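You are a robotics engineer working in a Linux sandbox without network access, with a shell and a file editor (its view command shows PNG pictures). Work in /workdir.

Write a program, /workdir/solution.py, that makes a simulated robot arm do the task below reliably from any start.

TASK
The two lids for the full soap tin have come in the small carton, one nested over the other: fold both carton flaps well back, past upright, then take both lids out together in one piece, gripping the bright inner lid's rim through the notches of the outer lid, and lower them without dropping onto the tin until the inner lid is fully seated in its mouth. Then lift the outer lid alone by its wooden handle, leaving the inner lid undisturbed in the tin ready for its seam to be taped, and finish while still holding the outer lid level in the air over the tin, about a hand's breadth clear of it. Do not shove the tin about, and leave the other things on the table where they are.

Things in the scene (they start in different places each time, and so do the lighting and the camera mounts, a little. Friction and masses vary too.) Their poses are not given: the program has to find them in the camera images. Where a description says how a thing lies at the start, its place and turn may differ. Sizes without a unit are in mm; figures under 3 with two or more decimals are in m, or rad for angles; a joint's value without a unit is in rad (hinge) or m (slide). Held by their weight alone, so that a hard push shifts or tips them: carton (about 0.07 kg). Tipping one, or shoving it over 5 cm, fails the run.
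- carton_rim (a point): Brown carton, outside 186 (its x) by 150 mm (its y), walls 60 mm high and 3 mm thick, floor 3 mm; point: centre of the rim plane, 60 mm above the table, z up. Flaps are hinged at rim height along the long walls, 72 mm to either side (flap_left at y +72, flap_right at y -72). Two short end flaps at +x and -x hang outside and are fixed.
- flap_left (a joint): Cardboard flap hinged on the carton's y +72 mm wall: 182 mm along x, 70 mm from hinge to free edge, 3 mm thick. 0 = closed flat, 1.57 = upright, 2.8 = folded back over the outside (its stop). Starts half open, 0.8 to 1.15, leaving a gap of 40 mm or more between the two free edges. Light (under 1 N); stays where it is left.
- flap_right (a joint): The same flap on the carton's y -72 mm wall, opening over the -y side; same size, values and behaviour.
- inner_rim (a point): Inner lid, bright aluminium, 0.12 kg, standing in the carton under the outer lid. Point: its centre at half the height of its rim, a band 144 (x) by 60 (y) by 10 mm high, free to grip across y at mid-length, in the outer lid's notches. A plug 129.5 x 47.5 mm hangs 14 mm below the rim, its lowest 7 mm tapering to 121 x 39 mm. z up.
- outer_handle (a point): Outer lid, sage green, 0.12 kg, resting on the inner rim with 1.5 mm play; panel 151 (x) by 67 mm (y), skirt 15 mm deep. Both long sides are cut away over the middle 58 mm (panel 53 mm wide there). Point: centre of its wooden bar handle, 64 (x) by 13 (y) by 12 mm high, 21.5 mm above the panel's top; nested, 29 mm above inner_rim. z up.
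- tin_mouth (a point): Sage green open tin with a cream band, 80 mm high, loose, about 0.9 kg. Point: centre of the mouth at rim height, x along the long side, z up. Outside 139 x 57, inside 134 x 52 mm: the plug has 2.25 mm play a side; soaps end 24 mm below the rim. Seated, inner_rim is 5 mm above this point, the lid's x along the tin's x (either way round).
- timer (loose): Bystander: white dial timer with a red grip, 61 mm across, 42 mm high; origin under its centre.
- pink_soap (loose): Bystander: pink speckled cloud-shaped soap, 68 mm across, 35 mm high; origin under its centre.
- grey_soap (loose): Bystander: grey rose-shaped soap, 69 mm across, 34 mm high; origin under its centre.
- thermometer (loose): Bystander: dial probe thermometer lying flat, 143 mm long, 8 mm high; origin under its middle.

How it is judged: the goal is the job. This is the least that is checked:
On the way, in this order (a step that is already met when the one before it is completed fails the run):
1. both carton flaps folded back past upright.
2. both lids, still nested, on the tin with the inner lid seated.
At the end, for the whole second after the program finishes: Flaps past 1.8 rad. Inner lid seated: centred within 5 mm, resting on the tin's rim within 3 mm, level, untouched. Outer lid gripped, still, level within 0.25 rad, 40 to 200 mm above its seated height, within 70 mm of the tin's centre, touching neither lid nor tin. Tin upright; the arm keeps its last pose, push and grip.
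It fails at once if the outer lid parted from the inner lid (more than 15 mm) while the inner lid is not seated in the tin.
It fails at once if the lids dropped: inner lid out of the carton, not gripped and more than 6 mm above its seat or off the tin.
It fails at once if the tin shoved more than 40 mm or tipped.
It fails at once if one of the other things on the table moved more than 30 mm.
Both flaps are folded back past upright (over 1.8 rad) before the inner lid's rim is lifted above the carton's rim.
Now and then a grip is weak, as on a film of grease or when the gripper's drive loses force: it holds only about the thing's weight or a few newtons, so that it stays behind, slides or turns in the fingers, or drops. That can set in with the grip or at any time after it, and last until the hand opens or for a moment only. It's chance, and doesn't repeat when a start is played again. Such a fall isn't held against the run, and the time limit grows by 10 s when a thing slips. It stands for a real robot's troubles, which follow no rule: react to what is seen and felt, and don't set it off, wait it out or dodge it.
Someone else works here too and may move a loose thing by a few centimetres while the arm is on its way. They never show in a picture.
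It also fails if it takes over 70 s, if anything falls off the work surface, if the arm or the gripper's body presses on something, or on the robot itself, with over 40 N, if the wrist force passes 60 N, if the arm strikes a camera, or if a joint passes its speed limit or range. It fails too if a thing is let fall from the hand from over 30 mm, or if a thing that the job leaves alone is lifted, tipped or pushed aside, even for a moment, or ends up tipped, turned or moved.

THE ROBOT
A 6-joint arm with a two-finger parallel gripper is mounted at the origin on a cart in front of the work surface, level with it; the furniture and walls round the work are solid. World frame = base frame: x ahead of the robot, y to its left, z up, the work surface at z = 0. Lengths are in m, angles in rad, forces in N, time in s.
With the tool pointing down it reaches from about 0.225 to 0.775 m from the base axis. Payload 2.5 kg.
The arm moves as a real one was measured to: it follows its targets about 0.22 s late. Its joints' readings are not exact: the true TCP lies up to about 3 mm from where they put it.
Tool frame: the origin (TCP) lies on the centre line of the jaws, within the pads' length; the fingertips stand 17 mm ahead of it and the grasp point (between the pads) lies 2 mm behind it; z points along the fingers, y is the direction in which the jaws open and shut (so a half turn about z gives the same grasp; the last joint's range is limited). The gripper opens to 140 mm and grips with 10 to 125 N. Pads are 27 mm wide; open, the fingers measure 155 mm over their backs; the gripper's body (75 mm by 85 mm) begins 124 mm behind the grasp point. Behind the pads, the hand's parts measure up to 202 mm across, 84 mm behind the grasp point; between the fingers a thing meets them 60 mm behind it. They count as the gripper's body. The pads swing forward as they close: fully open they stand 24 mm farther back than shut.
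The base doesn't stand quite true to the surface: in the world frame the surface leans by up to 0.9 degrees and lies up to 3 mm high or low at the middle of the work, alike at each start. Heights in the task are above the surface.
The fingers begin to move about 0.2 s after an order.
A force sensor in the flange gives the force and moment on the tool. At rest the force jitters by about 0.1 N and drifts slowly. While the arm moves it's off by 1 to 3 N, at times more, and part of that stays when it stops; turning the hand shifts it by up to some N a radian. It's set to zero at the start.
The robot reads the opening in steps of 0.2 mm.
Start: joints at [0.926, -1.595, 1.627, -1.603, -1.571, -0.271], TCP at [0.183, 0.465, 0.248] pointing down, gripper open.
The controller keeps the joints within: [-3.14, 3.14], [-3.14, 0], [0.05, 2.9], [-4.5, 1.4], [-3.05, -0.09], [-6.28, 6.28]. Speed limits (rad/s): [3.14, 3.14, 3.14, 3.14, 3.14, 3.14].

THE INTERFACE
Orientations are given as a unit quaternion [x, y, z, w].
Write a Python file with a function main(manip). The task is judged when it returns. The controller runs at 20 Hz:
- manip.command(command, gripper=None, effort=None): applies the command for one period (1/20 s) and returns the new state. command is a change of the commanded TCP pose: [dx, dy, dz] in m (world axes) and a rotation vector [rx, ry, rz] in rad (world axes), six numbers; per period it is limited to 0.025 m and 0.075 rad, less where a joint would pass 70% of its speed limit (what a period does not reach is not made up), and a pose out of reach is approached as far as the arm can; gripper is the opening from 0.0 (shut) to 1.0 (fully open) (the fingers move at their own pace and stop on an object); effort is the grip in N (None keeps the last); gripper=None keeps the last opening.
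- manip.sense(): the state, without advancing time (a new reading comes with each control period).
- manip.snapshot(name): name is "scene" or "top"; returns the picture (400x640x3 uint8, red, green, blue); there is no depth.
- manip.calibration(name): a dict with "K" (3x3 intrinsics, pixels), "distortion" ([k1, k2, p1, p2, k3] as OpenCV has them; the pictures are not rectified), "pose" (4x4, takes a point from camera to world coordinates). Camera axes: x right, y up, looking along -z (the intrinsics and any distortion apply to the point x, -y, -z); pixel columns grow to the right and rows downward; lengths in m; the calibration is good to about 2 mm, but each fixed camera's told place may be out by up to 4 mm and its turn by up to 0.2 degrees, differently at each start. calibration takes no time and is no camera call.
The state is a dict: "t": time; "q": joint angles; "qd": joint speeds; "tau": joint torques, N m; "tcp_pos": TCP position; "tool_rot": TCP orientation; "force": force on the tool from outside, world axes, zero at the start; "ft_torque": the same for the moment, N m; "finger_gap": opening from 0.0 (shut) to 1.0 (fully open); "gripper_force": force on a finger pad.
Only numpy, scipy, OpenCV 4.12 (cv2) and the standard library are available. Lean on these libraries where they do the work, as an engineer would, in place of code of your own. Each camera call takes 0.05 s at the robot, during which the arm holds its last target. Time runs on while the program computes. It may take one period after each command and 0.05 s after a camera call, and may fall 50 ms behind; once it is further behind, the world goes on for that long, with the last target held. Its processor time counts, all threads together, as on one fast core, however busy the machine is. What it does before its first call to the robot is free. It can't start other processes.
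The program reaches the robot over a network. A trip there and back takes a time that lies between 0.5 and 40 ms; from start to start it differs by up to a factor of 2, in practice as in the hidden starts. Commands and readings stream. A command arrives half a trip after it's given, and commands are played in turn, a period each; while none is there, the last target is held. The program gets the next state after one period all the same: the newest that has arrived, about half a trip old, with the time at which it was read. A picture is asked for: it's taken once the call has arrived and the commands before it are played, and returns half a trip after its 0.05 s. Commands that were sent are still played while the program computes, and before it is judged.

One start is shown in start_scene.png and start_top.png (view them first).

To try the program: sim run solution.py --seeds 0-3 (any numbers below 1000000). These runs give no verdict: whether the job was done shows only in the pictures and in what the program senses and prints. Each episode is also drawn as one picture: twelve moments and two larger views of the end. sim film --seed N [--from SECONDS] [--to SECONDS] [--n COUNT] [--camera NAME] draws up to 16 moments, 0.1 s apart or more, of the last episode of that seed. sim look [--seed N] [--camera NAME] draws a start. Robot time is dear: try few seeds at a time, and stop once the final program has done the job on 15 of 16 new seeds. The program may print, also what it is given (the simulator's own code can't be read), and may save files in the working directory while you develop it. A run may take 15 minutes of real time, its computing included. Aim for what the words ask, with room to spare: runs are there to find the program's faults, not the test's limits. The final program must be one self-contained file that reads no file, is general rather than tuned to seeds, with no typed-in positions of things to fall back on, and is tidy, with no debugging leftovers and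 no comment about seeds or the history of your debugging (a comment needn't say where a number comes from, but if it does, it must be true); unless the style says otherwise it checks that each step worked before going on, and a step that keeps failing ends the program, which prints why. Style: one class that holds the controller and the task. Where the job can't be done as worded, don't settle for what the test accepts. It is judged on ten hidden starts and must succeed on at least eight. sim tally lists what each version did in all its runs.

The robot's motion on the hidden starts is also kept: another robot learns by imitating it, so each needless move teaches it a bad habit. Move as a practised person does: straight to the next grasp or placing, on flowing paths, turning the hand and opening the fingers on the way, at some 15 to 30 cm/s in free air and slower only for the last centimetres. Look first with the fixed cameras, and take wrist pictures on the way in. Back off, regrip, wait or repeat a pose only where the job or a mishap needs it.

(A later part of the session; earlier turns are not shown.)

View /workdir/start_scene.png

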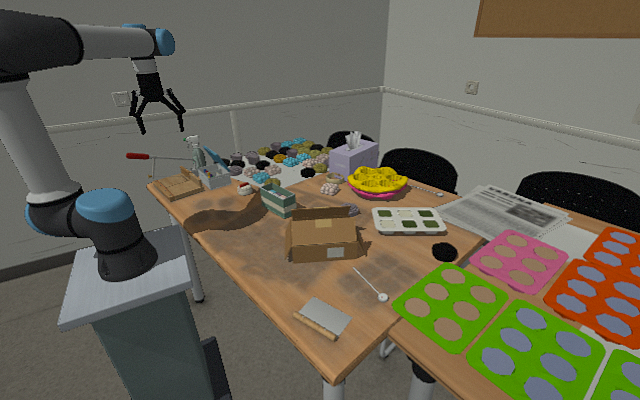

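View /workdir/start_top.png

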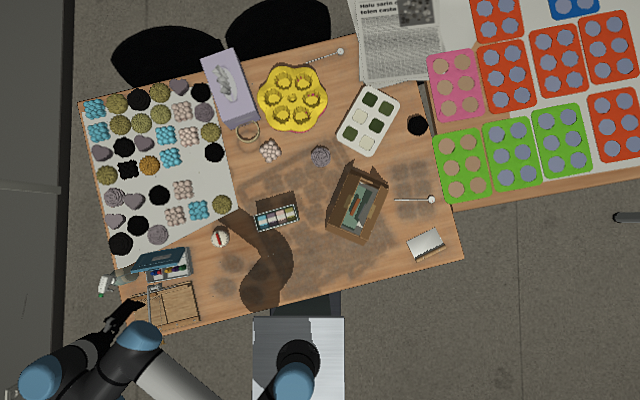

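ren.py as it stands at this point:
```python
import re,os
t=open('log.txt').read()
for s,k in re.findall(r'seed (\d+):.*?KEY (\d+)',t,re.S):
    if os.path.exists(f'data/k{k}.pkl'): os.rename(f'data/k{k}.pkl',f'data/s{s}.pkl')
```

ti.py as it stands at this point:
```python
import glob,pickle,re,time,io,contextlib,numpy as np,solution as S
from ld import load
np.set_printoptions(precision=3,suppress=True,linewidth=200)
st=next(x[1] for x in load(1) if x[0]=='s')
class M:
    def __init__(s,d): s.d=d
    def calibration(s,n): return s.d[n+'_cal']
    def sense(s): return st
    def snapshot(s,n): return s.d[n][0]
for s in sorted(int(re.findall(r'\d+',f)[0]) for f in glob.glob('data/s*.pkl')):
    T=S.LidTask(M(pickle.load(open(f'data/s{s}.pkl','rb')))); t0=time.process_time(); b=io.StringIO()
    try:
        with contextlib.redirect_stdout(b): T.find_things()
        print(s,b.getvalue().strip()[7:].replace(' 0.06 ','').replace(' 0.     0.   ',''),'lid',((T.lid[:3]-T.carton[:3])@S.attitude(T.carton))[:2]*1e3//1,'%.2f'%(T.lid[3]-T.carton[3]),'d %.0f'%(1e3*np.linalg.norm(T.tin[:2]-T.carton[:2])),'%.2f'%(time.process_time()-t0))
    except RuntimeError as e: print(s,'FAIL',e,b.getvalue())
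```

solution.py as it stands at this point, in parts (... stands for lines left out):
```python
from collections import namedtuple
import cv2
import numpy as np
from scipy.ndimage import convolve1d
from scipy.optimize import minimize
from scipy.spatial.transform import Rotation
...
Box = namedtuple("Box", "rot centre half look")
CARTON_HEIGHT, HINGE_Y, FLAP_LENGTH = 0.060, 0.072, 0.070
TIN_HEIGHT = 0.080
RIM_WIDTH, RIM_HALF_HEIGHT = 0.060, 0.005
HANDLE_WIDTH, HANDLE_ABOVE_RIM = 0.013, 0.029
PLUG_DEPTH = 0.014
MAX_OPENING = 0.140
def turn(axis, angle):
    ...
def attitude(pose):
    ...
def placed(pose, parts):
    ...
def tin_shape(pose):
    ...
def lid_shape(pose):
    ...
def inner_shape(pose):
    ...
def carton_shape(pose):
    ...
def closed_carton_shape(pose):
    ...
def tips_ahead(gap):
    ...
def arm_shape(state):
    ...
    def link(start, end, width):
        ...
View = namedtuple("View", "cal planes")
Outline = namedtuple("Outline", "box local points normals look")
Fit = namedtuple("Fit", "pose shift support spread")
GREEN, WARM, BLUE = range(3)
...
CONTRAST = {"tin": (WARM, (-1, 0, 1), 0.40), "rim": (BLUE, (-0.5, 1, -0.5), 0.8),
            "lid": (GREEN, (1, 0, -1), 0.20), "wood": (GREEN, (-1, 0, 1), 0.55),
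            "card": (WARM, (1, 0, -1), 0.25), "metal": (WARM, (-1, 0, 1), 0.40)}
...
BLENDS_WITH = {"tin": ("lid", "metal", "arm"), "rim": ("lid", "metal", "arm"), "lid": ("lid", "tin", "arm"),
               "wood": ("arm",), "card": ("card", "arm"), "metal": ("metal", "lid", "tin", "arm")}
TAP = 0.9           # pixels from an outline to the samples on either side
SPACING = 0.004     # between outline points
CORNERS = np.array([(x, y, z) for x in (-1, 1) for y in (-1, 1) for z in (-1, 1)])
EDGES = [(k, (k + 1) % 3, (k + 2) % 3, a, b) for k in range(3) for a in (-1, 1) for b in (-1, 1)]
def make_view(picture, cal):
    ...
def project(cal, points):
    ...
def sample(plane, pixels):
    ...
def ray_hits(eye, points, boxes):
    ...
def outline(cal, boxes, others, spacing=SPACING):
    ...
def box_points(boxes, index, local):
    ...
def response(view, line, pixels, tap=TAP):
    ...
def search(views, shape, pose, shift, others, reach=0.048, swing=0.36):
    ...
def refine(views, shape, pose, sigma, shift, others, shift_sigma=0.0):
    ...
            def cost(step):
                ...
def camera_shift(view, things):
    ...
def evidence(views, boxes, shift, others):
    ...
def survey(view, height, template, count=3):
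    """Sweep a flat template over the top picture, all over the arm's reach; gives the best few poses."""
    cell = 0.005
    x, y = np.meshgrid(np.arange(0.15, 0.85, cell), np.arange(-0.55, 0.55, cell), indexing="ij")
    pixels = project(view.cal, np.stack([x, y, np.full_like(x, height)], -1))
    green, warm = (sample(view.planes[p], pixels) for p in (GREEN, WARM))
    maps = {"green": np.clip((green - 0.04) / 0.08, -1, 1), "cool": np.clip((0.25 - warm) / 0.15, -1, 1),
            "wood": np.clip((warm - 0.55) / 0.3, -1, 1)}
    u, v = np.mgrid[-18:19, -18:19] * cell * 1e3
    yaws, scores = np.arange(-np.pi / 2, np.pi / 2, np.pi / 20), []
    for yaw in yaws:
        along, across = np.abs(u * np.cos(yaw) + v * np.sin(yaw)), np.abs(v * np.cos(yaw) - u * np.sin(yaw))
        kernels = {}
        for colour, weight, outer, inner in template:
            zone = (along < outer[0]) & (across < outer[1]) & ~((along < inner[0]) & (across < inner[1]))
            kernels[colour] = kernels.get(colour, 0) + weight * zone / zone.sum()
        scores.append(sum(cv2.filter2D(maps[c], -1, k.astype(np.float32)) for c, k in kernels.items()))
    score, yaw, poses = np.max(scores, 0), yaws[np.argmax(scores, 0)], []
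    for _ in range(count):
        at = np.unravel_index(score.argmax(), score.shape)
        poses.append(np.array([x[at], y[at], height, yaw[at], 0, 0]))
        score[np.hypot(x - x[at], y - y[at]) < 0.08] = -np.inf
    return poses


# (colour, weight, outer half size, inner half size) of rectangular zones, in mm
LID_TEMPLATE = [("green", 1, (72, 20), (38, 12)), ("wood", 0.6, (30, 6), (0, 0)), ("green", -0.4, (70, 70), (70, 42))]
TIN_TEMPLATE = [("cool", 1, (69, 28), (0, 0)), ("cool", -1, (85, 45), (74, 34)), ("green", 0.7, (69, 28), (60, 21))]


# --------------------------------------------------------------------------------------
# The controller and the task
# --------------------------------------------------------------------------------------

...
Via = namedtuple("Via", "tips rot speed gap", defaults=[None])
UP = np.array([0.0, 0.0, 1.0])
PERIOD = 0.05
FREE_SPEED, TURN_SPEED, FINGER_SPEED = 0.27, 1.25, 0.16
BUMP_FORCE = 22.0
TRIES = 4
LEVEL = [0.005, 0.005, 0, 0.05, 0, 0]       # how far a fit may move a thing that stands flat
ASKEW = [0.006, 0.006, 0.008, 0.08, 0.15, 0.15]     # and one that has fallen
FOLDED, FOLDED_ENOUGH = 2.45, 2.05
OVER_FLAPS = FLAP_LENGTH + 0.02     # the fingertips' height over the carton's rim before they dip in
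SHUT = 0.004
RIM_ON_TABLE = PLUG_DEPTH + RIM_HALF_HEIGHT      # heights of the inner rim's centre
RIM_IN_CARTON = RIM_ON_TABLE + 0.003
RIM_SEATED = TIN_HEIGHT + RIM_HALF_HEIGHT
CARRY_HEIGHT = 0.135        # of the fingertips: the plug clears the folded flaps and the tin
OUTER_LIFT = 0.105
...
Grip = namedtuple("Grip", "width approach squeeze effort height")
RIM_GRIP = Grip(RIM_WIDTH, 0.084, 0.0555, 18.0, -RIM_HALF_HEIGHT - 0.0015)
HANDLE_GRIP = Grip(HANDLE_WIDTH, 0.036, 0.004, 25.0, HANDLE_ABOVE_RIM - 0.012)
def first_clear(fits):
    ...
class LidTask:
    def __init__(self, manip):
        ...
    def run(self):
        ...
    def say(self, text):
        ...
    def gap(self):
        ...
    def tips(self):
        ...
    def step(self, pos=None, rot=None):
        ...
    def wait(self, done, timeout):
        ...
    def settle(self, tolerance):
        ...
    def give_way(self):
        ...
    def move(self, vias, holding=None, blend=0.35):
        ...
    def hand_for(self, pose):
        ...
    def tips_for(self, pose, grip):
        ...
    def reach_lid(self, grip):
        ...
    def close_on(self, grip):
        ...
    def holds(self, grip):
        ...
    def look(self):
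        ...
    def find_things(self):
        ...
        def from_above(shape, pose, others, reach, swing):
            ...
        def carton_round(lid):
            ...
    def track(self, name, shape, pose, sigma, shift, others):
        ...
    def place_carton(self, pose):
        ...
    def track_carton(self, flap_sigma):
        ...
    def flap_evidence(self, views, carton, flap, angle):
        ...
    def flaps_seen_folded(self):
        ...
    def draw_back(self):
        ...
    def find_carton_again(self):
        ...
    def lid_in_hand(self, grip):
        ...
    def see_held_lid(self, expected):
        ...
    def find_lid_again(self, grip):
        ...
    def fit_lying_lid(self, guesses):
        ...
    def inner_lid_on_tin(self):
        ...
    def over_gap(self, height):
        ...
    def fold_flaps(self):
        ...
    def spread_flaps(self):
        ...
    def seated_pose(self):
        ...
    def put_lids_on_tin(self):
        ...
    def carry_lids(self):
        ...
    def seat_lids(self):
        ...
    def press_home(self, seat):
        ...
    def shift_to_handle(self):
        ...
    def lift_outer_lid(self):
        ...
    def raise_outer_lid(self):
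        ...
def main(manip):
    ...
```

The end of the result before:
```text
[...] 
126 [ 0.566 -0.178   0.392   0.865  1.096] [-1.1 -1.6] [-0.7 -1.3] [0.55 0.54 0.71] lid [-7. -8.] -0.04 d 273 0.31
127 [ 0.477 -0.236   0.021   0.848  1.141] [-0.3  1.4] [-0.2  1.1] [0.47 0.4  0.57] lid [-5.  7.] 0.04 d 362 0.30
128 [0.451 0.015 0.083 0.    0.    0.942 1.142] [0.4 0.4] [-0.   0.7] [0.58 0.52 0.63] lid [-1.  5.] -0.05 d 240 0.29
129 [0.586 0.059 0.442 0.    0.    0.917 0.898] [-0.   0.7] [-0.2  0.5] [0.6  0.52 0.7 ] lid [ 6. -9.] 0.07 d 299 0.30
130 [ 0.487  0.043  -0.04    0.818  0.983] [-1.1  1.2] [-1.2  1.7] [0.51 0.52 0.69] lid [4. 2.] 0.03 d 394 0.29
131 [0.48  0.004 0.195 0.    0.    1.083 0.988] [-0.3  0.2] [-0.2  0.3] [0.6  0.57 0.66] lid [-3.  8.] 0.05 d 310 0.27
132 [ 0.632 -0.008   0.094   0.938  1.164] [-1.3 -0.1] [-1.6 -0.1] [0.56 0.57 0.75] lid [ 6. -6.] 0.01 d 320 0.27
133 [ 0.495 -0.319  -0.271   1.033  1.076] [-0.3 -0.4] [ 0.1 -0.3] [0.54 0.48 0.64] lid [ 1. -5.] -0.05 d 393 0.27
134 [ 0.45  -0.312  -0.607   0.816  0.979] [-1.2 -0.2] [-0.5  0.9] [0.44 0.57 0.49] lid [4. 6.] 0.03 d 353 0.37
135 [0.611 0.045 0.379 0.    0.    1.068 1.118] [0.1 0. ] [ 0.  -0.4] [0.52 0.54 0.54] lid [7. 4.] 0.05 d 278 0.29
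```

```bash
cd /workdir; cat > t2.py <<'E'
import pickle,numpy as np,cv2,solution as S
np.set_printoptions(precision=3,suppress=True,linewidth=200)
o=[]
for s in (15,17,100,122,125,19):
    d=pickle.load(open(f'data/s{s}.pkl','rb')); v=S.make_view(d['top'][0],d['top_cal']); im=d['top'][0][...,::-1].copy()
    for i,p in enumerate(S.survey(v,.08,S.TIN_TEMPLATE,5)):
        q=S.search([v],S.tin_shape,p,np.zeros(2),[],.012,.12); f=S.refine([v],S.tin_shape,q,S.LEVEL,np.zeros(2),[]); print(s,p[[0,1,3]],f.support)
        cv2.putText(im,str(i),tuple(S.project(v.cal,p[:3]).astype(int)),0,.4,(255,0,255))
    o.append(cv2.resize(im[90:300,130:460],None,fx=2,fy=2))
cv2.imwrite('z.png',np.vstack([np.hstack(o[i:i+2]) for i in(0,2,4)]))
E
python3 t2.py
```

View /workdir/z.png

```text
15 [ 0.36   0.425 -1.414] 0.21938409
15 [ 0.42 -0.43 -1.1 ] 0.20069803
15 [ 0.545 -0.085  0.157] 0.27375358
15 [0.445 0.105 0.471] 0.44209796
15 [ 0.35   0.505 -1.414] 0.19407664
17 [ 0.36   0.425 -1.414] 0.22870663
17 [ 0.495 -0.315 -0.157] 0.21918252
17 [ 0.345  0.505 -1.414] 0.19277175
17 [0.525 0.13  0.157] 0.50709456
17 [ 0.415 -0.43  -1.1  ] 0.18498833
100 [ 0.57  -0.15   0.314] 0.3835538
100 [ 0.36   0.42  -1.414] 0.23628235
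100 [ 0.405 -0.415 -1.1  ] 0.2321151
100 [ 0.62   0.085 -1.257] 0.4482457
100 [ 0.35   0.505 -1.414] 0.19641365
122 [ 0.49  -0.19  -0.471] 0.3587295
122 [ 0.36   0.425 -1.414] 0.23039949
122 [ 0.415 -0.435 -1.1  ] 0.22324073
122 [0.635 0.035 0.   ] 0.46830907
122 [ 0.345  0.505 -1.414] 0.19182533
125 [ 0.47  -0.21  -0.471] 0.44797513
125 [ 0.36   0.425 -1.414] 0.24567232
125 [ 0.345  0.505 -1.414] 0.21054323
125 [ 0.415 -0.435 -1.1  ] 0.22107686
125 [0.74  0.44  0.157] 0.12916057
19 [ 0.54  -0.275  0.314] 0.5338761
19 [ 0.365  0.43  -1.414] 0.21488436
19 [ 0.565  0.095 -0.314] 0.26375312
19 [ 0.41  -0.405 -1.1  ] 0.23861626
19 [ 0.35   0.51  -1.414] 0.1895207
```

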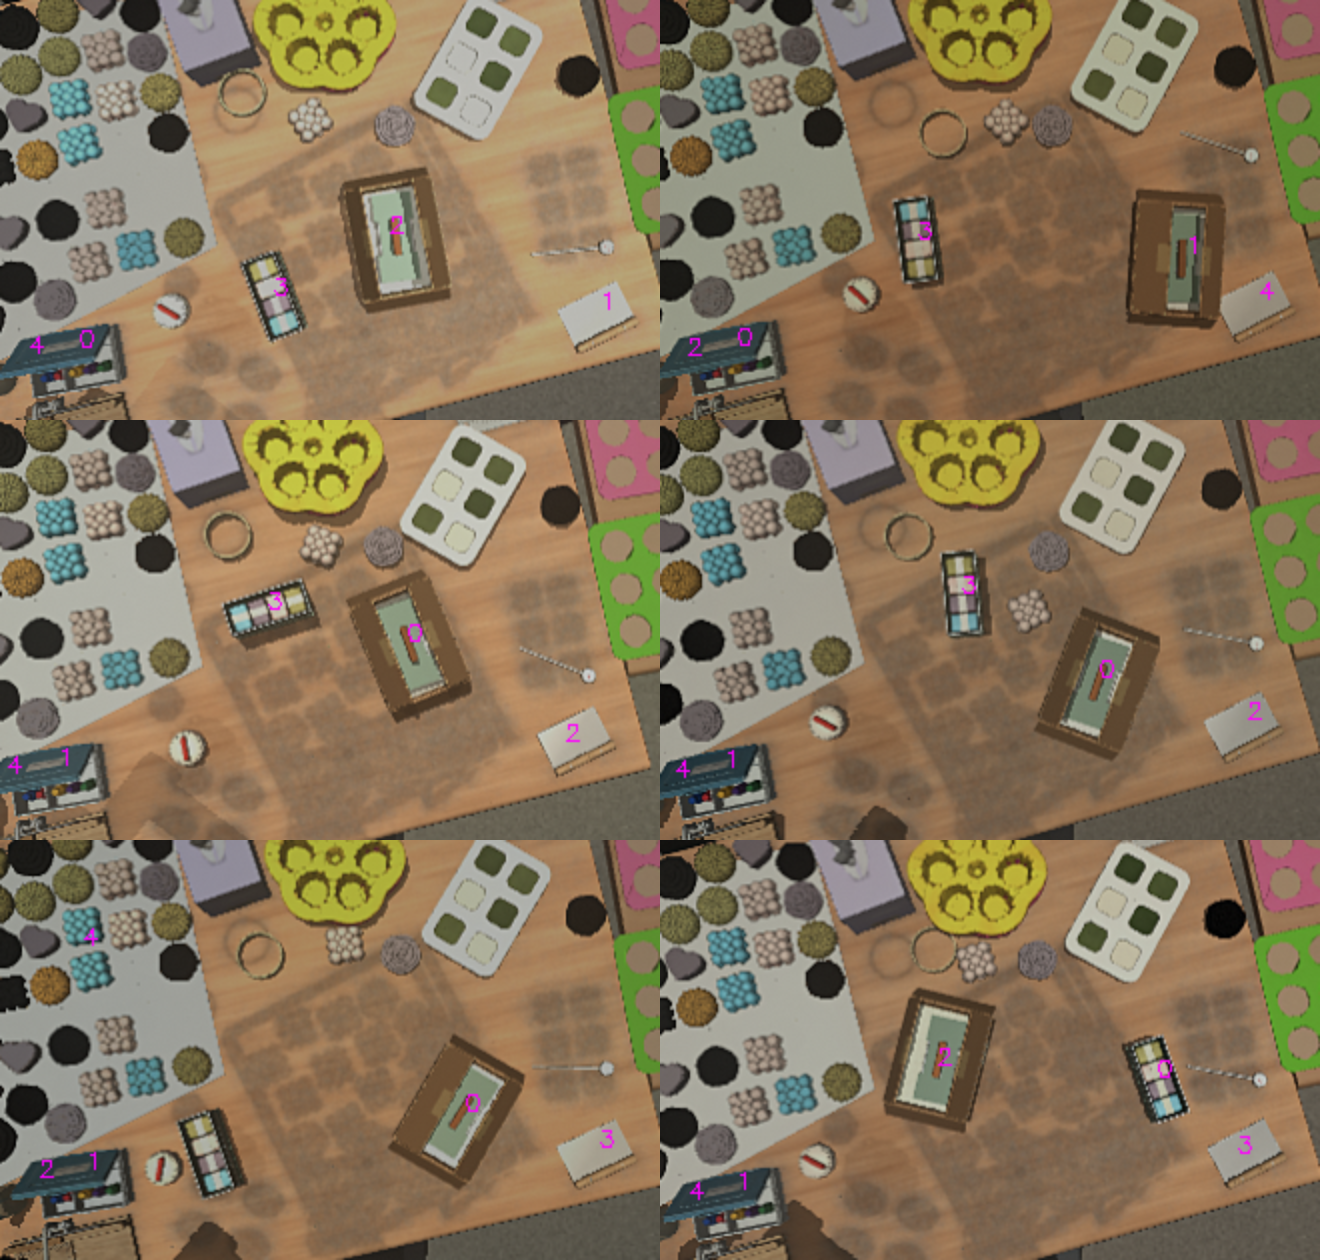

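```bash
cd /workdir; python3 - <<'E'
t=open('vis.py').read()
t=t.replace('''    green, warm = (sample(view.planes[p], pixels) for p in (GREEN, WARM))
''','''    green, warm, blue = (sample(plane, pixels) for plane in view.planes)
''').replace('''"wood": np.clip((warm - 0.55) / 0.3, -1, 1)}''','''"wood": np.clip((warm - 0.55) / 0.3, -1, 1), "bright": np.clip((blue - np.median(blue)) / 0.5, -1, 1)}''')
t=t[:t.index("TIN_TEMPLATE = ")]+'''TIN_TEMPLATE = [("cool", 1, (69, 28), (0, 0)), ("cool", -0.7, (92, 52), (80, 40)),
                ("bright", 1, (58, 14), (0, 0)), ("bright", -1, (69, 28), (63, 21))]
'''
t=t.replace("count=3):","count=8):")
open('vis.py','w').write(t)
E
cat vis.py task.py > solution.py; cat > t2.py <<'E'
import pickle,glob,re,numpy as np,cv2,solution as S
src=open('solution.py').read().replace("poses.append(np.array([x[at], y[at], height, yaw[at], 0, 0]))","poses.append((np.array([x[at], y[at], height, yaw[at], 0, 0]),score[at]))")
N={}; exec(src,N)
for s in sorted(int(re.findall(r'\d+',f)[0]) for f in glob.glob('data/s*.pkl')):
    d=pickle.load(open(f'data/s{s}.pkl','rb')); v=S.make_view(d['top'][0],d['top_cal']); o=[]
    for p,sc in N['survey'](v,.08,S.TIN_TEMPLATE,3):
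        q=S.search([v],S.tin_shape,p,np.zeros(2),[],.012,.12); f=S.refine([v],S.tin_shape,q,S.LEVEL,np.zeros(2),[]); o.append('%.2f/%.2f'%(sc,f.support))
    print(s,*o,'| lid',*['%.2f(%.2f,%.2f)'%(sc,*p[:2]) for p,sc in N['survey'](v,.04,S.LID_TEMPLATE,2)])
E
python3 t2.py
```

```text
0 2.40/0.54 1.85/0.22 1.83/0.26 | lid 1.71(0.48,-0.14) 0.74(0.67,0.50)
1 2.35/0.53 2.30/0.16 1.91/0.07 | lid 1.91(0.60,0.13) 0.79(0.67,0.51)
2 2.52/0.60 2.11/0.24 1.66/0.25 | lid 1.92(0.48,-0.25) 0.72(0.68,0.51)
3 2.56/0.55 1.97/0.14 1.91/0.08 | lid 1.77(0.60,-0.01) 0.76(0.67,0.50)
4 2.73/0.61 2.43/0.11 2.01/0.21 | lid 1.85(0.50,-0.13) 0.77(0.67,0.50)
5 2.58/0.60 2.40/0.18 1.98/0.27 | lid 1.67(0.50,0.09) 0.85(0.85,0.47)
6 2.66/0.45 2.37/0.16 1.95/0.08 | lid 1.77(0.45,-0.32) 0.71(0.67,0.50)
7 2.67/0.54 2.24/0.42 2.04/0.25 | lid 1.60(0.43,0.13) 0.74(0.67,0.50)
8 2.29/0.60 2.02/0.17 1.96/0.23 | lid 1.29(0.51,-0.26) 0.91(0.84,0.46)
9 2.59/0.55 1.92/0.20 1.71/0.26 | lid 1.77(0.44,0.06) 0.80(0.85,0.47)
10 2.40/0.50 1.94/0.15 1.81/0.22 | lid 1.64(0.56,-0.24) 0.64(0.36,0.48)
11 2.56/0.60 2.19/0.16 1.98/0.16 | lid 1.80(0.56,-0.28) 0.72(0.70,-0.55)
12 2.90/0.56 2.23/0.16 2.00/0.24 | lid 1.77(0.54,-0.21) 0.76(0.67,0.51)
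13 2.03/0.49 1.78/0.26 1.77/0.20 | lid 1.42(0.47,0.10) 0.65(0.67,0.50)
14 2.48/0.52 2.05/0.16 1.96/0.23 | lid 1.77(0.63,0.09) 0.75(0.67,0.51)
15 2.76/0.44 2.44/0.15 2.02/0.08 | lid 1.63(0.54,-0.09) 0.69(0.67,0.51)
16 2.53/0.56 2.13/0.16 1.97/0.25 | lid 1.45(0.56,0.11) 0.77(0.85,0.46)
17 2.44/0.51 2.18/0.16 1.92/0.07 | lid 1.10(0.49,-0.31) 0.67(0.67,0.51)
18 2.29/0.57 1.98/0.10 1.88/0.15 | lid 1.88(0.64,0.04) 0.71(0.67,0.51)
19 2.76/0.53 1.94/0.15 1.86/0.24 | lid 1.69(0.58,0.10) 0.65(0.36,0.48)
20 2.63/0.53 2.27/0.15 1.96/0.18 | lid 1.66(0.48,-0.06) 0.73(0.67,0.50)
21 2.50/0.49 2.18/0.15 1.97/0.17 | lid 1.73(0.57,-0.21) 0.68(0.71,-0.55)
22 2.52/0.53 2.20/0.17 2.05/0.26 | lid 1.89(0.52,0.07) 0.79(0.84,0.47)
23 2.36/0.59 1.90/0.16 1.80/0.20 | lid 1.77(0.52,-0.33) 0.76(0.67,0.50)
24 2.57/0.55 2.41/0.15 2.02/0.08 | lid 1.85(0.54,0.04) 0.78(0.70,-0.55)
25 2.10/0.15 1.97/0.55 1.81/0.18 | lid 1.43(0.56,-0.19) 0.63(0.35,0.47)
26 2.57/0.55 2.50/0.16 2.26/0.27 | lid 1.24(0.53,-0.29) 0.74(0.67,0.51)
100 2.64/0.45 2.29/0.14 1.94/0.05 | lid 1.56(0.57,-0.15) 0.64(0.36,0.47)
101 2.78/0.51 2.33/0.16 1.94/0.07 | lid 1.60(0.58,0.05) 0.75(0.85,0.47)
102 2.37/0.52 1.90/0.24 1.82/0.21 | lid 1.55(0.48,-0.21) 0.66(0.68,0.51)
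103 2.74/0.55 2.02/0.25 1.96/0.10 | lid 1.89(0.54,-0.02) 0.80(0.70,-0.55)
104 2.37/0.54 2.21/0.15 1.95/0.16 | lid 1.78(0.53,-0.25) 0.73(0.66,0.50)
105 2.85/0.59 2.04/0.25 1.81/0.38 | lid 1.89(0.52,-0.28) 0.74(0.85,0.48)
106 2.40/0.16 2.30/0.56 1.93/0.25 | lid 1.77(0.53,0.04) 0.75(0.67,0.50)
107 2.72/0.57 2.06/0.16 2.00/0.25 | lid 1.84(0.54,-0.29) 0.78(0.70,-0.55)
108 2.52/0.58 1.94/0.09 1.89/0.23 | lid 1.76(0.55,-0.33) 0.73(0.70,-0.55)
109 2.70/0.53 1.96/0.08 1.93/0.14 | lid 1.86(0.43,0.11) 0.75(0.67,0.50)
110 2.09/0.16 2.03/0.59 2.01/0.05 | lid 1.45(0.50,0.12) 0.74(0.66,0.50)
111 1.91/0.52 1.89/0.20 1.84/0.20 | lid 1.87(0.46,-0.23) 0.73(0.67,0.50)
112 2.62/0.56 1.96/0.16 1.83/0.24 | lid 1.83(0.46,-0.15) 0.74(0.67,0.51)
113 2.93/0.50 2.02/0.19 1.77/0.22 | lid 1.83(0.53,-0.25) 0.70(0.68,0.51)
114 2.62/0.58 2.28/0.17 2.08/0.16 | lid 1.65(0.45,0.11) 0.81(0.85,0.46)
115 2.54/0.53 2.34/0.16 2.02/0.08 | lid 1.41(0.44,0.07) 0.77(0.70,-0.55)
116 2.33/0.16 2.33/0.51 1.99/0.22 | lid 1.71(0.44,-0.14) 0.72(0.67,0.50)
117 2.46/0.57 2.02/0.23 2.00/0.15 | lid 1.72(0.57,-0.16) 0.71(0.67,0.50)
118 2.55/0.59 2.31/0.09 1.93/0.21 | lid 1.92(0.47,0.04) 0.78(0.85,0.47)
119 2.77/0.55 2.14/0.16 1.90/0.35 | lid 1.88(0.50,-0.16) 0.70(0.65,-0.49)
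120 2.48/0.57 2.37/0.17 2.03/0.09 | lid 1.80(0.48,-0.25) 0.76(0.67,0.50)
121 2.33/0.15 2.24/0.52 2.04/0.34 | lid 1.02(0.45,-0.13) 0.65(0.70,-0.55)
122 2.46/0.47 1.98/0.06 1.82/0.18 | lid 1.79(0.48,-0.19) 0.71(0.67,0.50)
123 2.11/0.59 1.84/0.20 1.78/0.22 | lid 1.74(0.51,0.04) 0.72(0.67,0.51)
124 2.40/0.57 2.04/0.23 1.80/0.40 | lid 1.72(0.49,0.06) 0.73(0.68,0.50)
125 2.61/0.53 2.24/0.15 2.09/0.08 | lid 1.49(0.47,-0.20) 0.71(0.67,0.50)
126 2.57/0.59 1.99/0.25 1.85/0.09 | lid 1.86(0.57,-0.18) 0.76(0.67,0.50)
127 2.26/0.50 2.02/0.27 1.79/0.19 | lid 1.03(0.48,-0.23) 0.75(0.67,0.51)
128 2.39/0.54 2.13/0.14 2.01/0.09 | lid 1.68(0.45,0.02) 0.75(0.67,0.50)
129 2.66/0.56 2.18/0.40 2.18/0.16 | lid 1.50(0.60,0.06) 0.75(0.67,0.50)
130 2.66/0.54 2.36/0.16 1.96/0.22 | lid 1.82(0.49,0.05) 0.73(0.67,0.51)
131 2.72/0.60 2.26/0.16 1.97/0.26 | lid 1.77(0.48,0.01) 0.84(0.85,0.47)
132 2.57/0.58 1.93/0.22 1.68/0.19 | lid 1.71(0.64,-0.01) 0.75(0.67,0.50)
133 2.17/0.50 2.02/0.16 1.90/0.22 | lid 1.93(0.50,-0.32) 0.76(0.67,0.51)
134 2.50/0.58 1.93/0.19 1.82/0.21 | lid 0.82(0.46,-0.31) 0.75(0.85,0.46)
135 2.22/0.58 2.16/0.15 1.79/0.19 | lid 1.37(0.62,0.05) 0.63(0.36,0.47)
```

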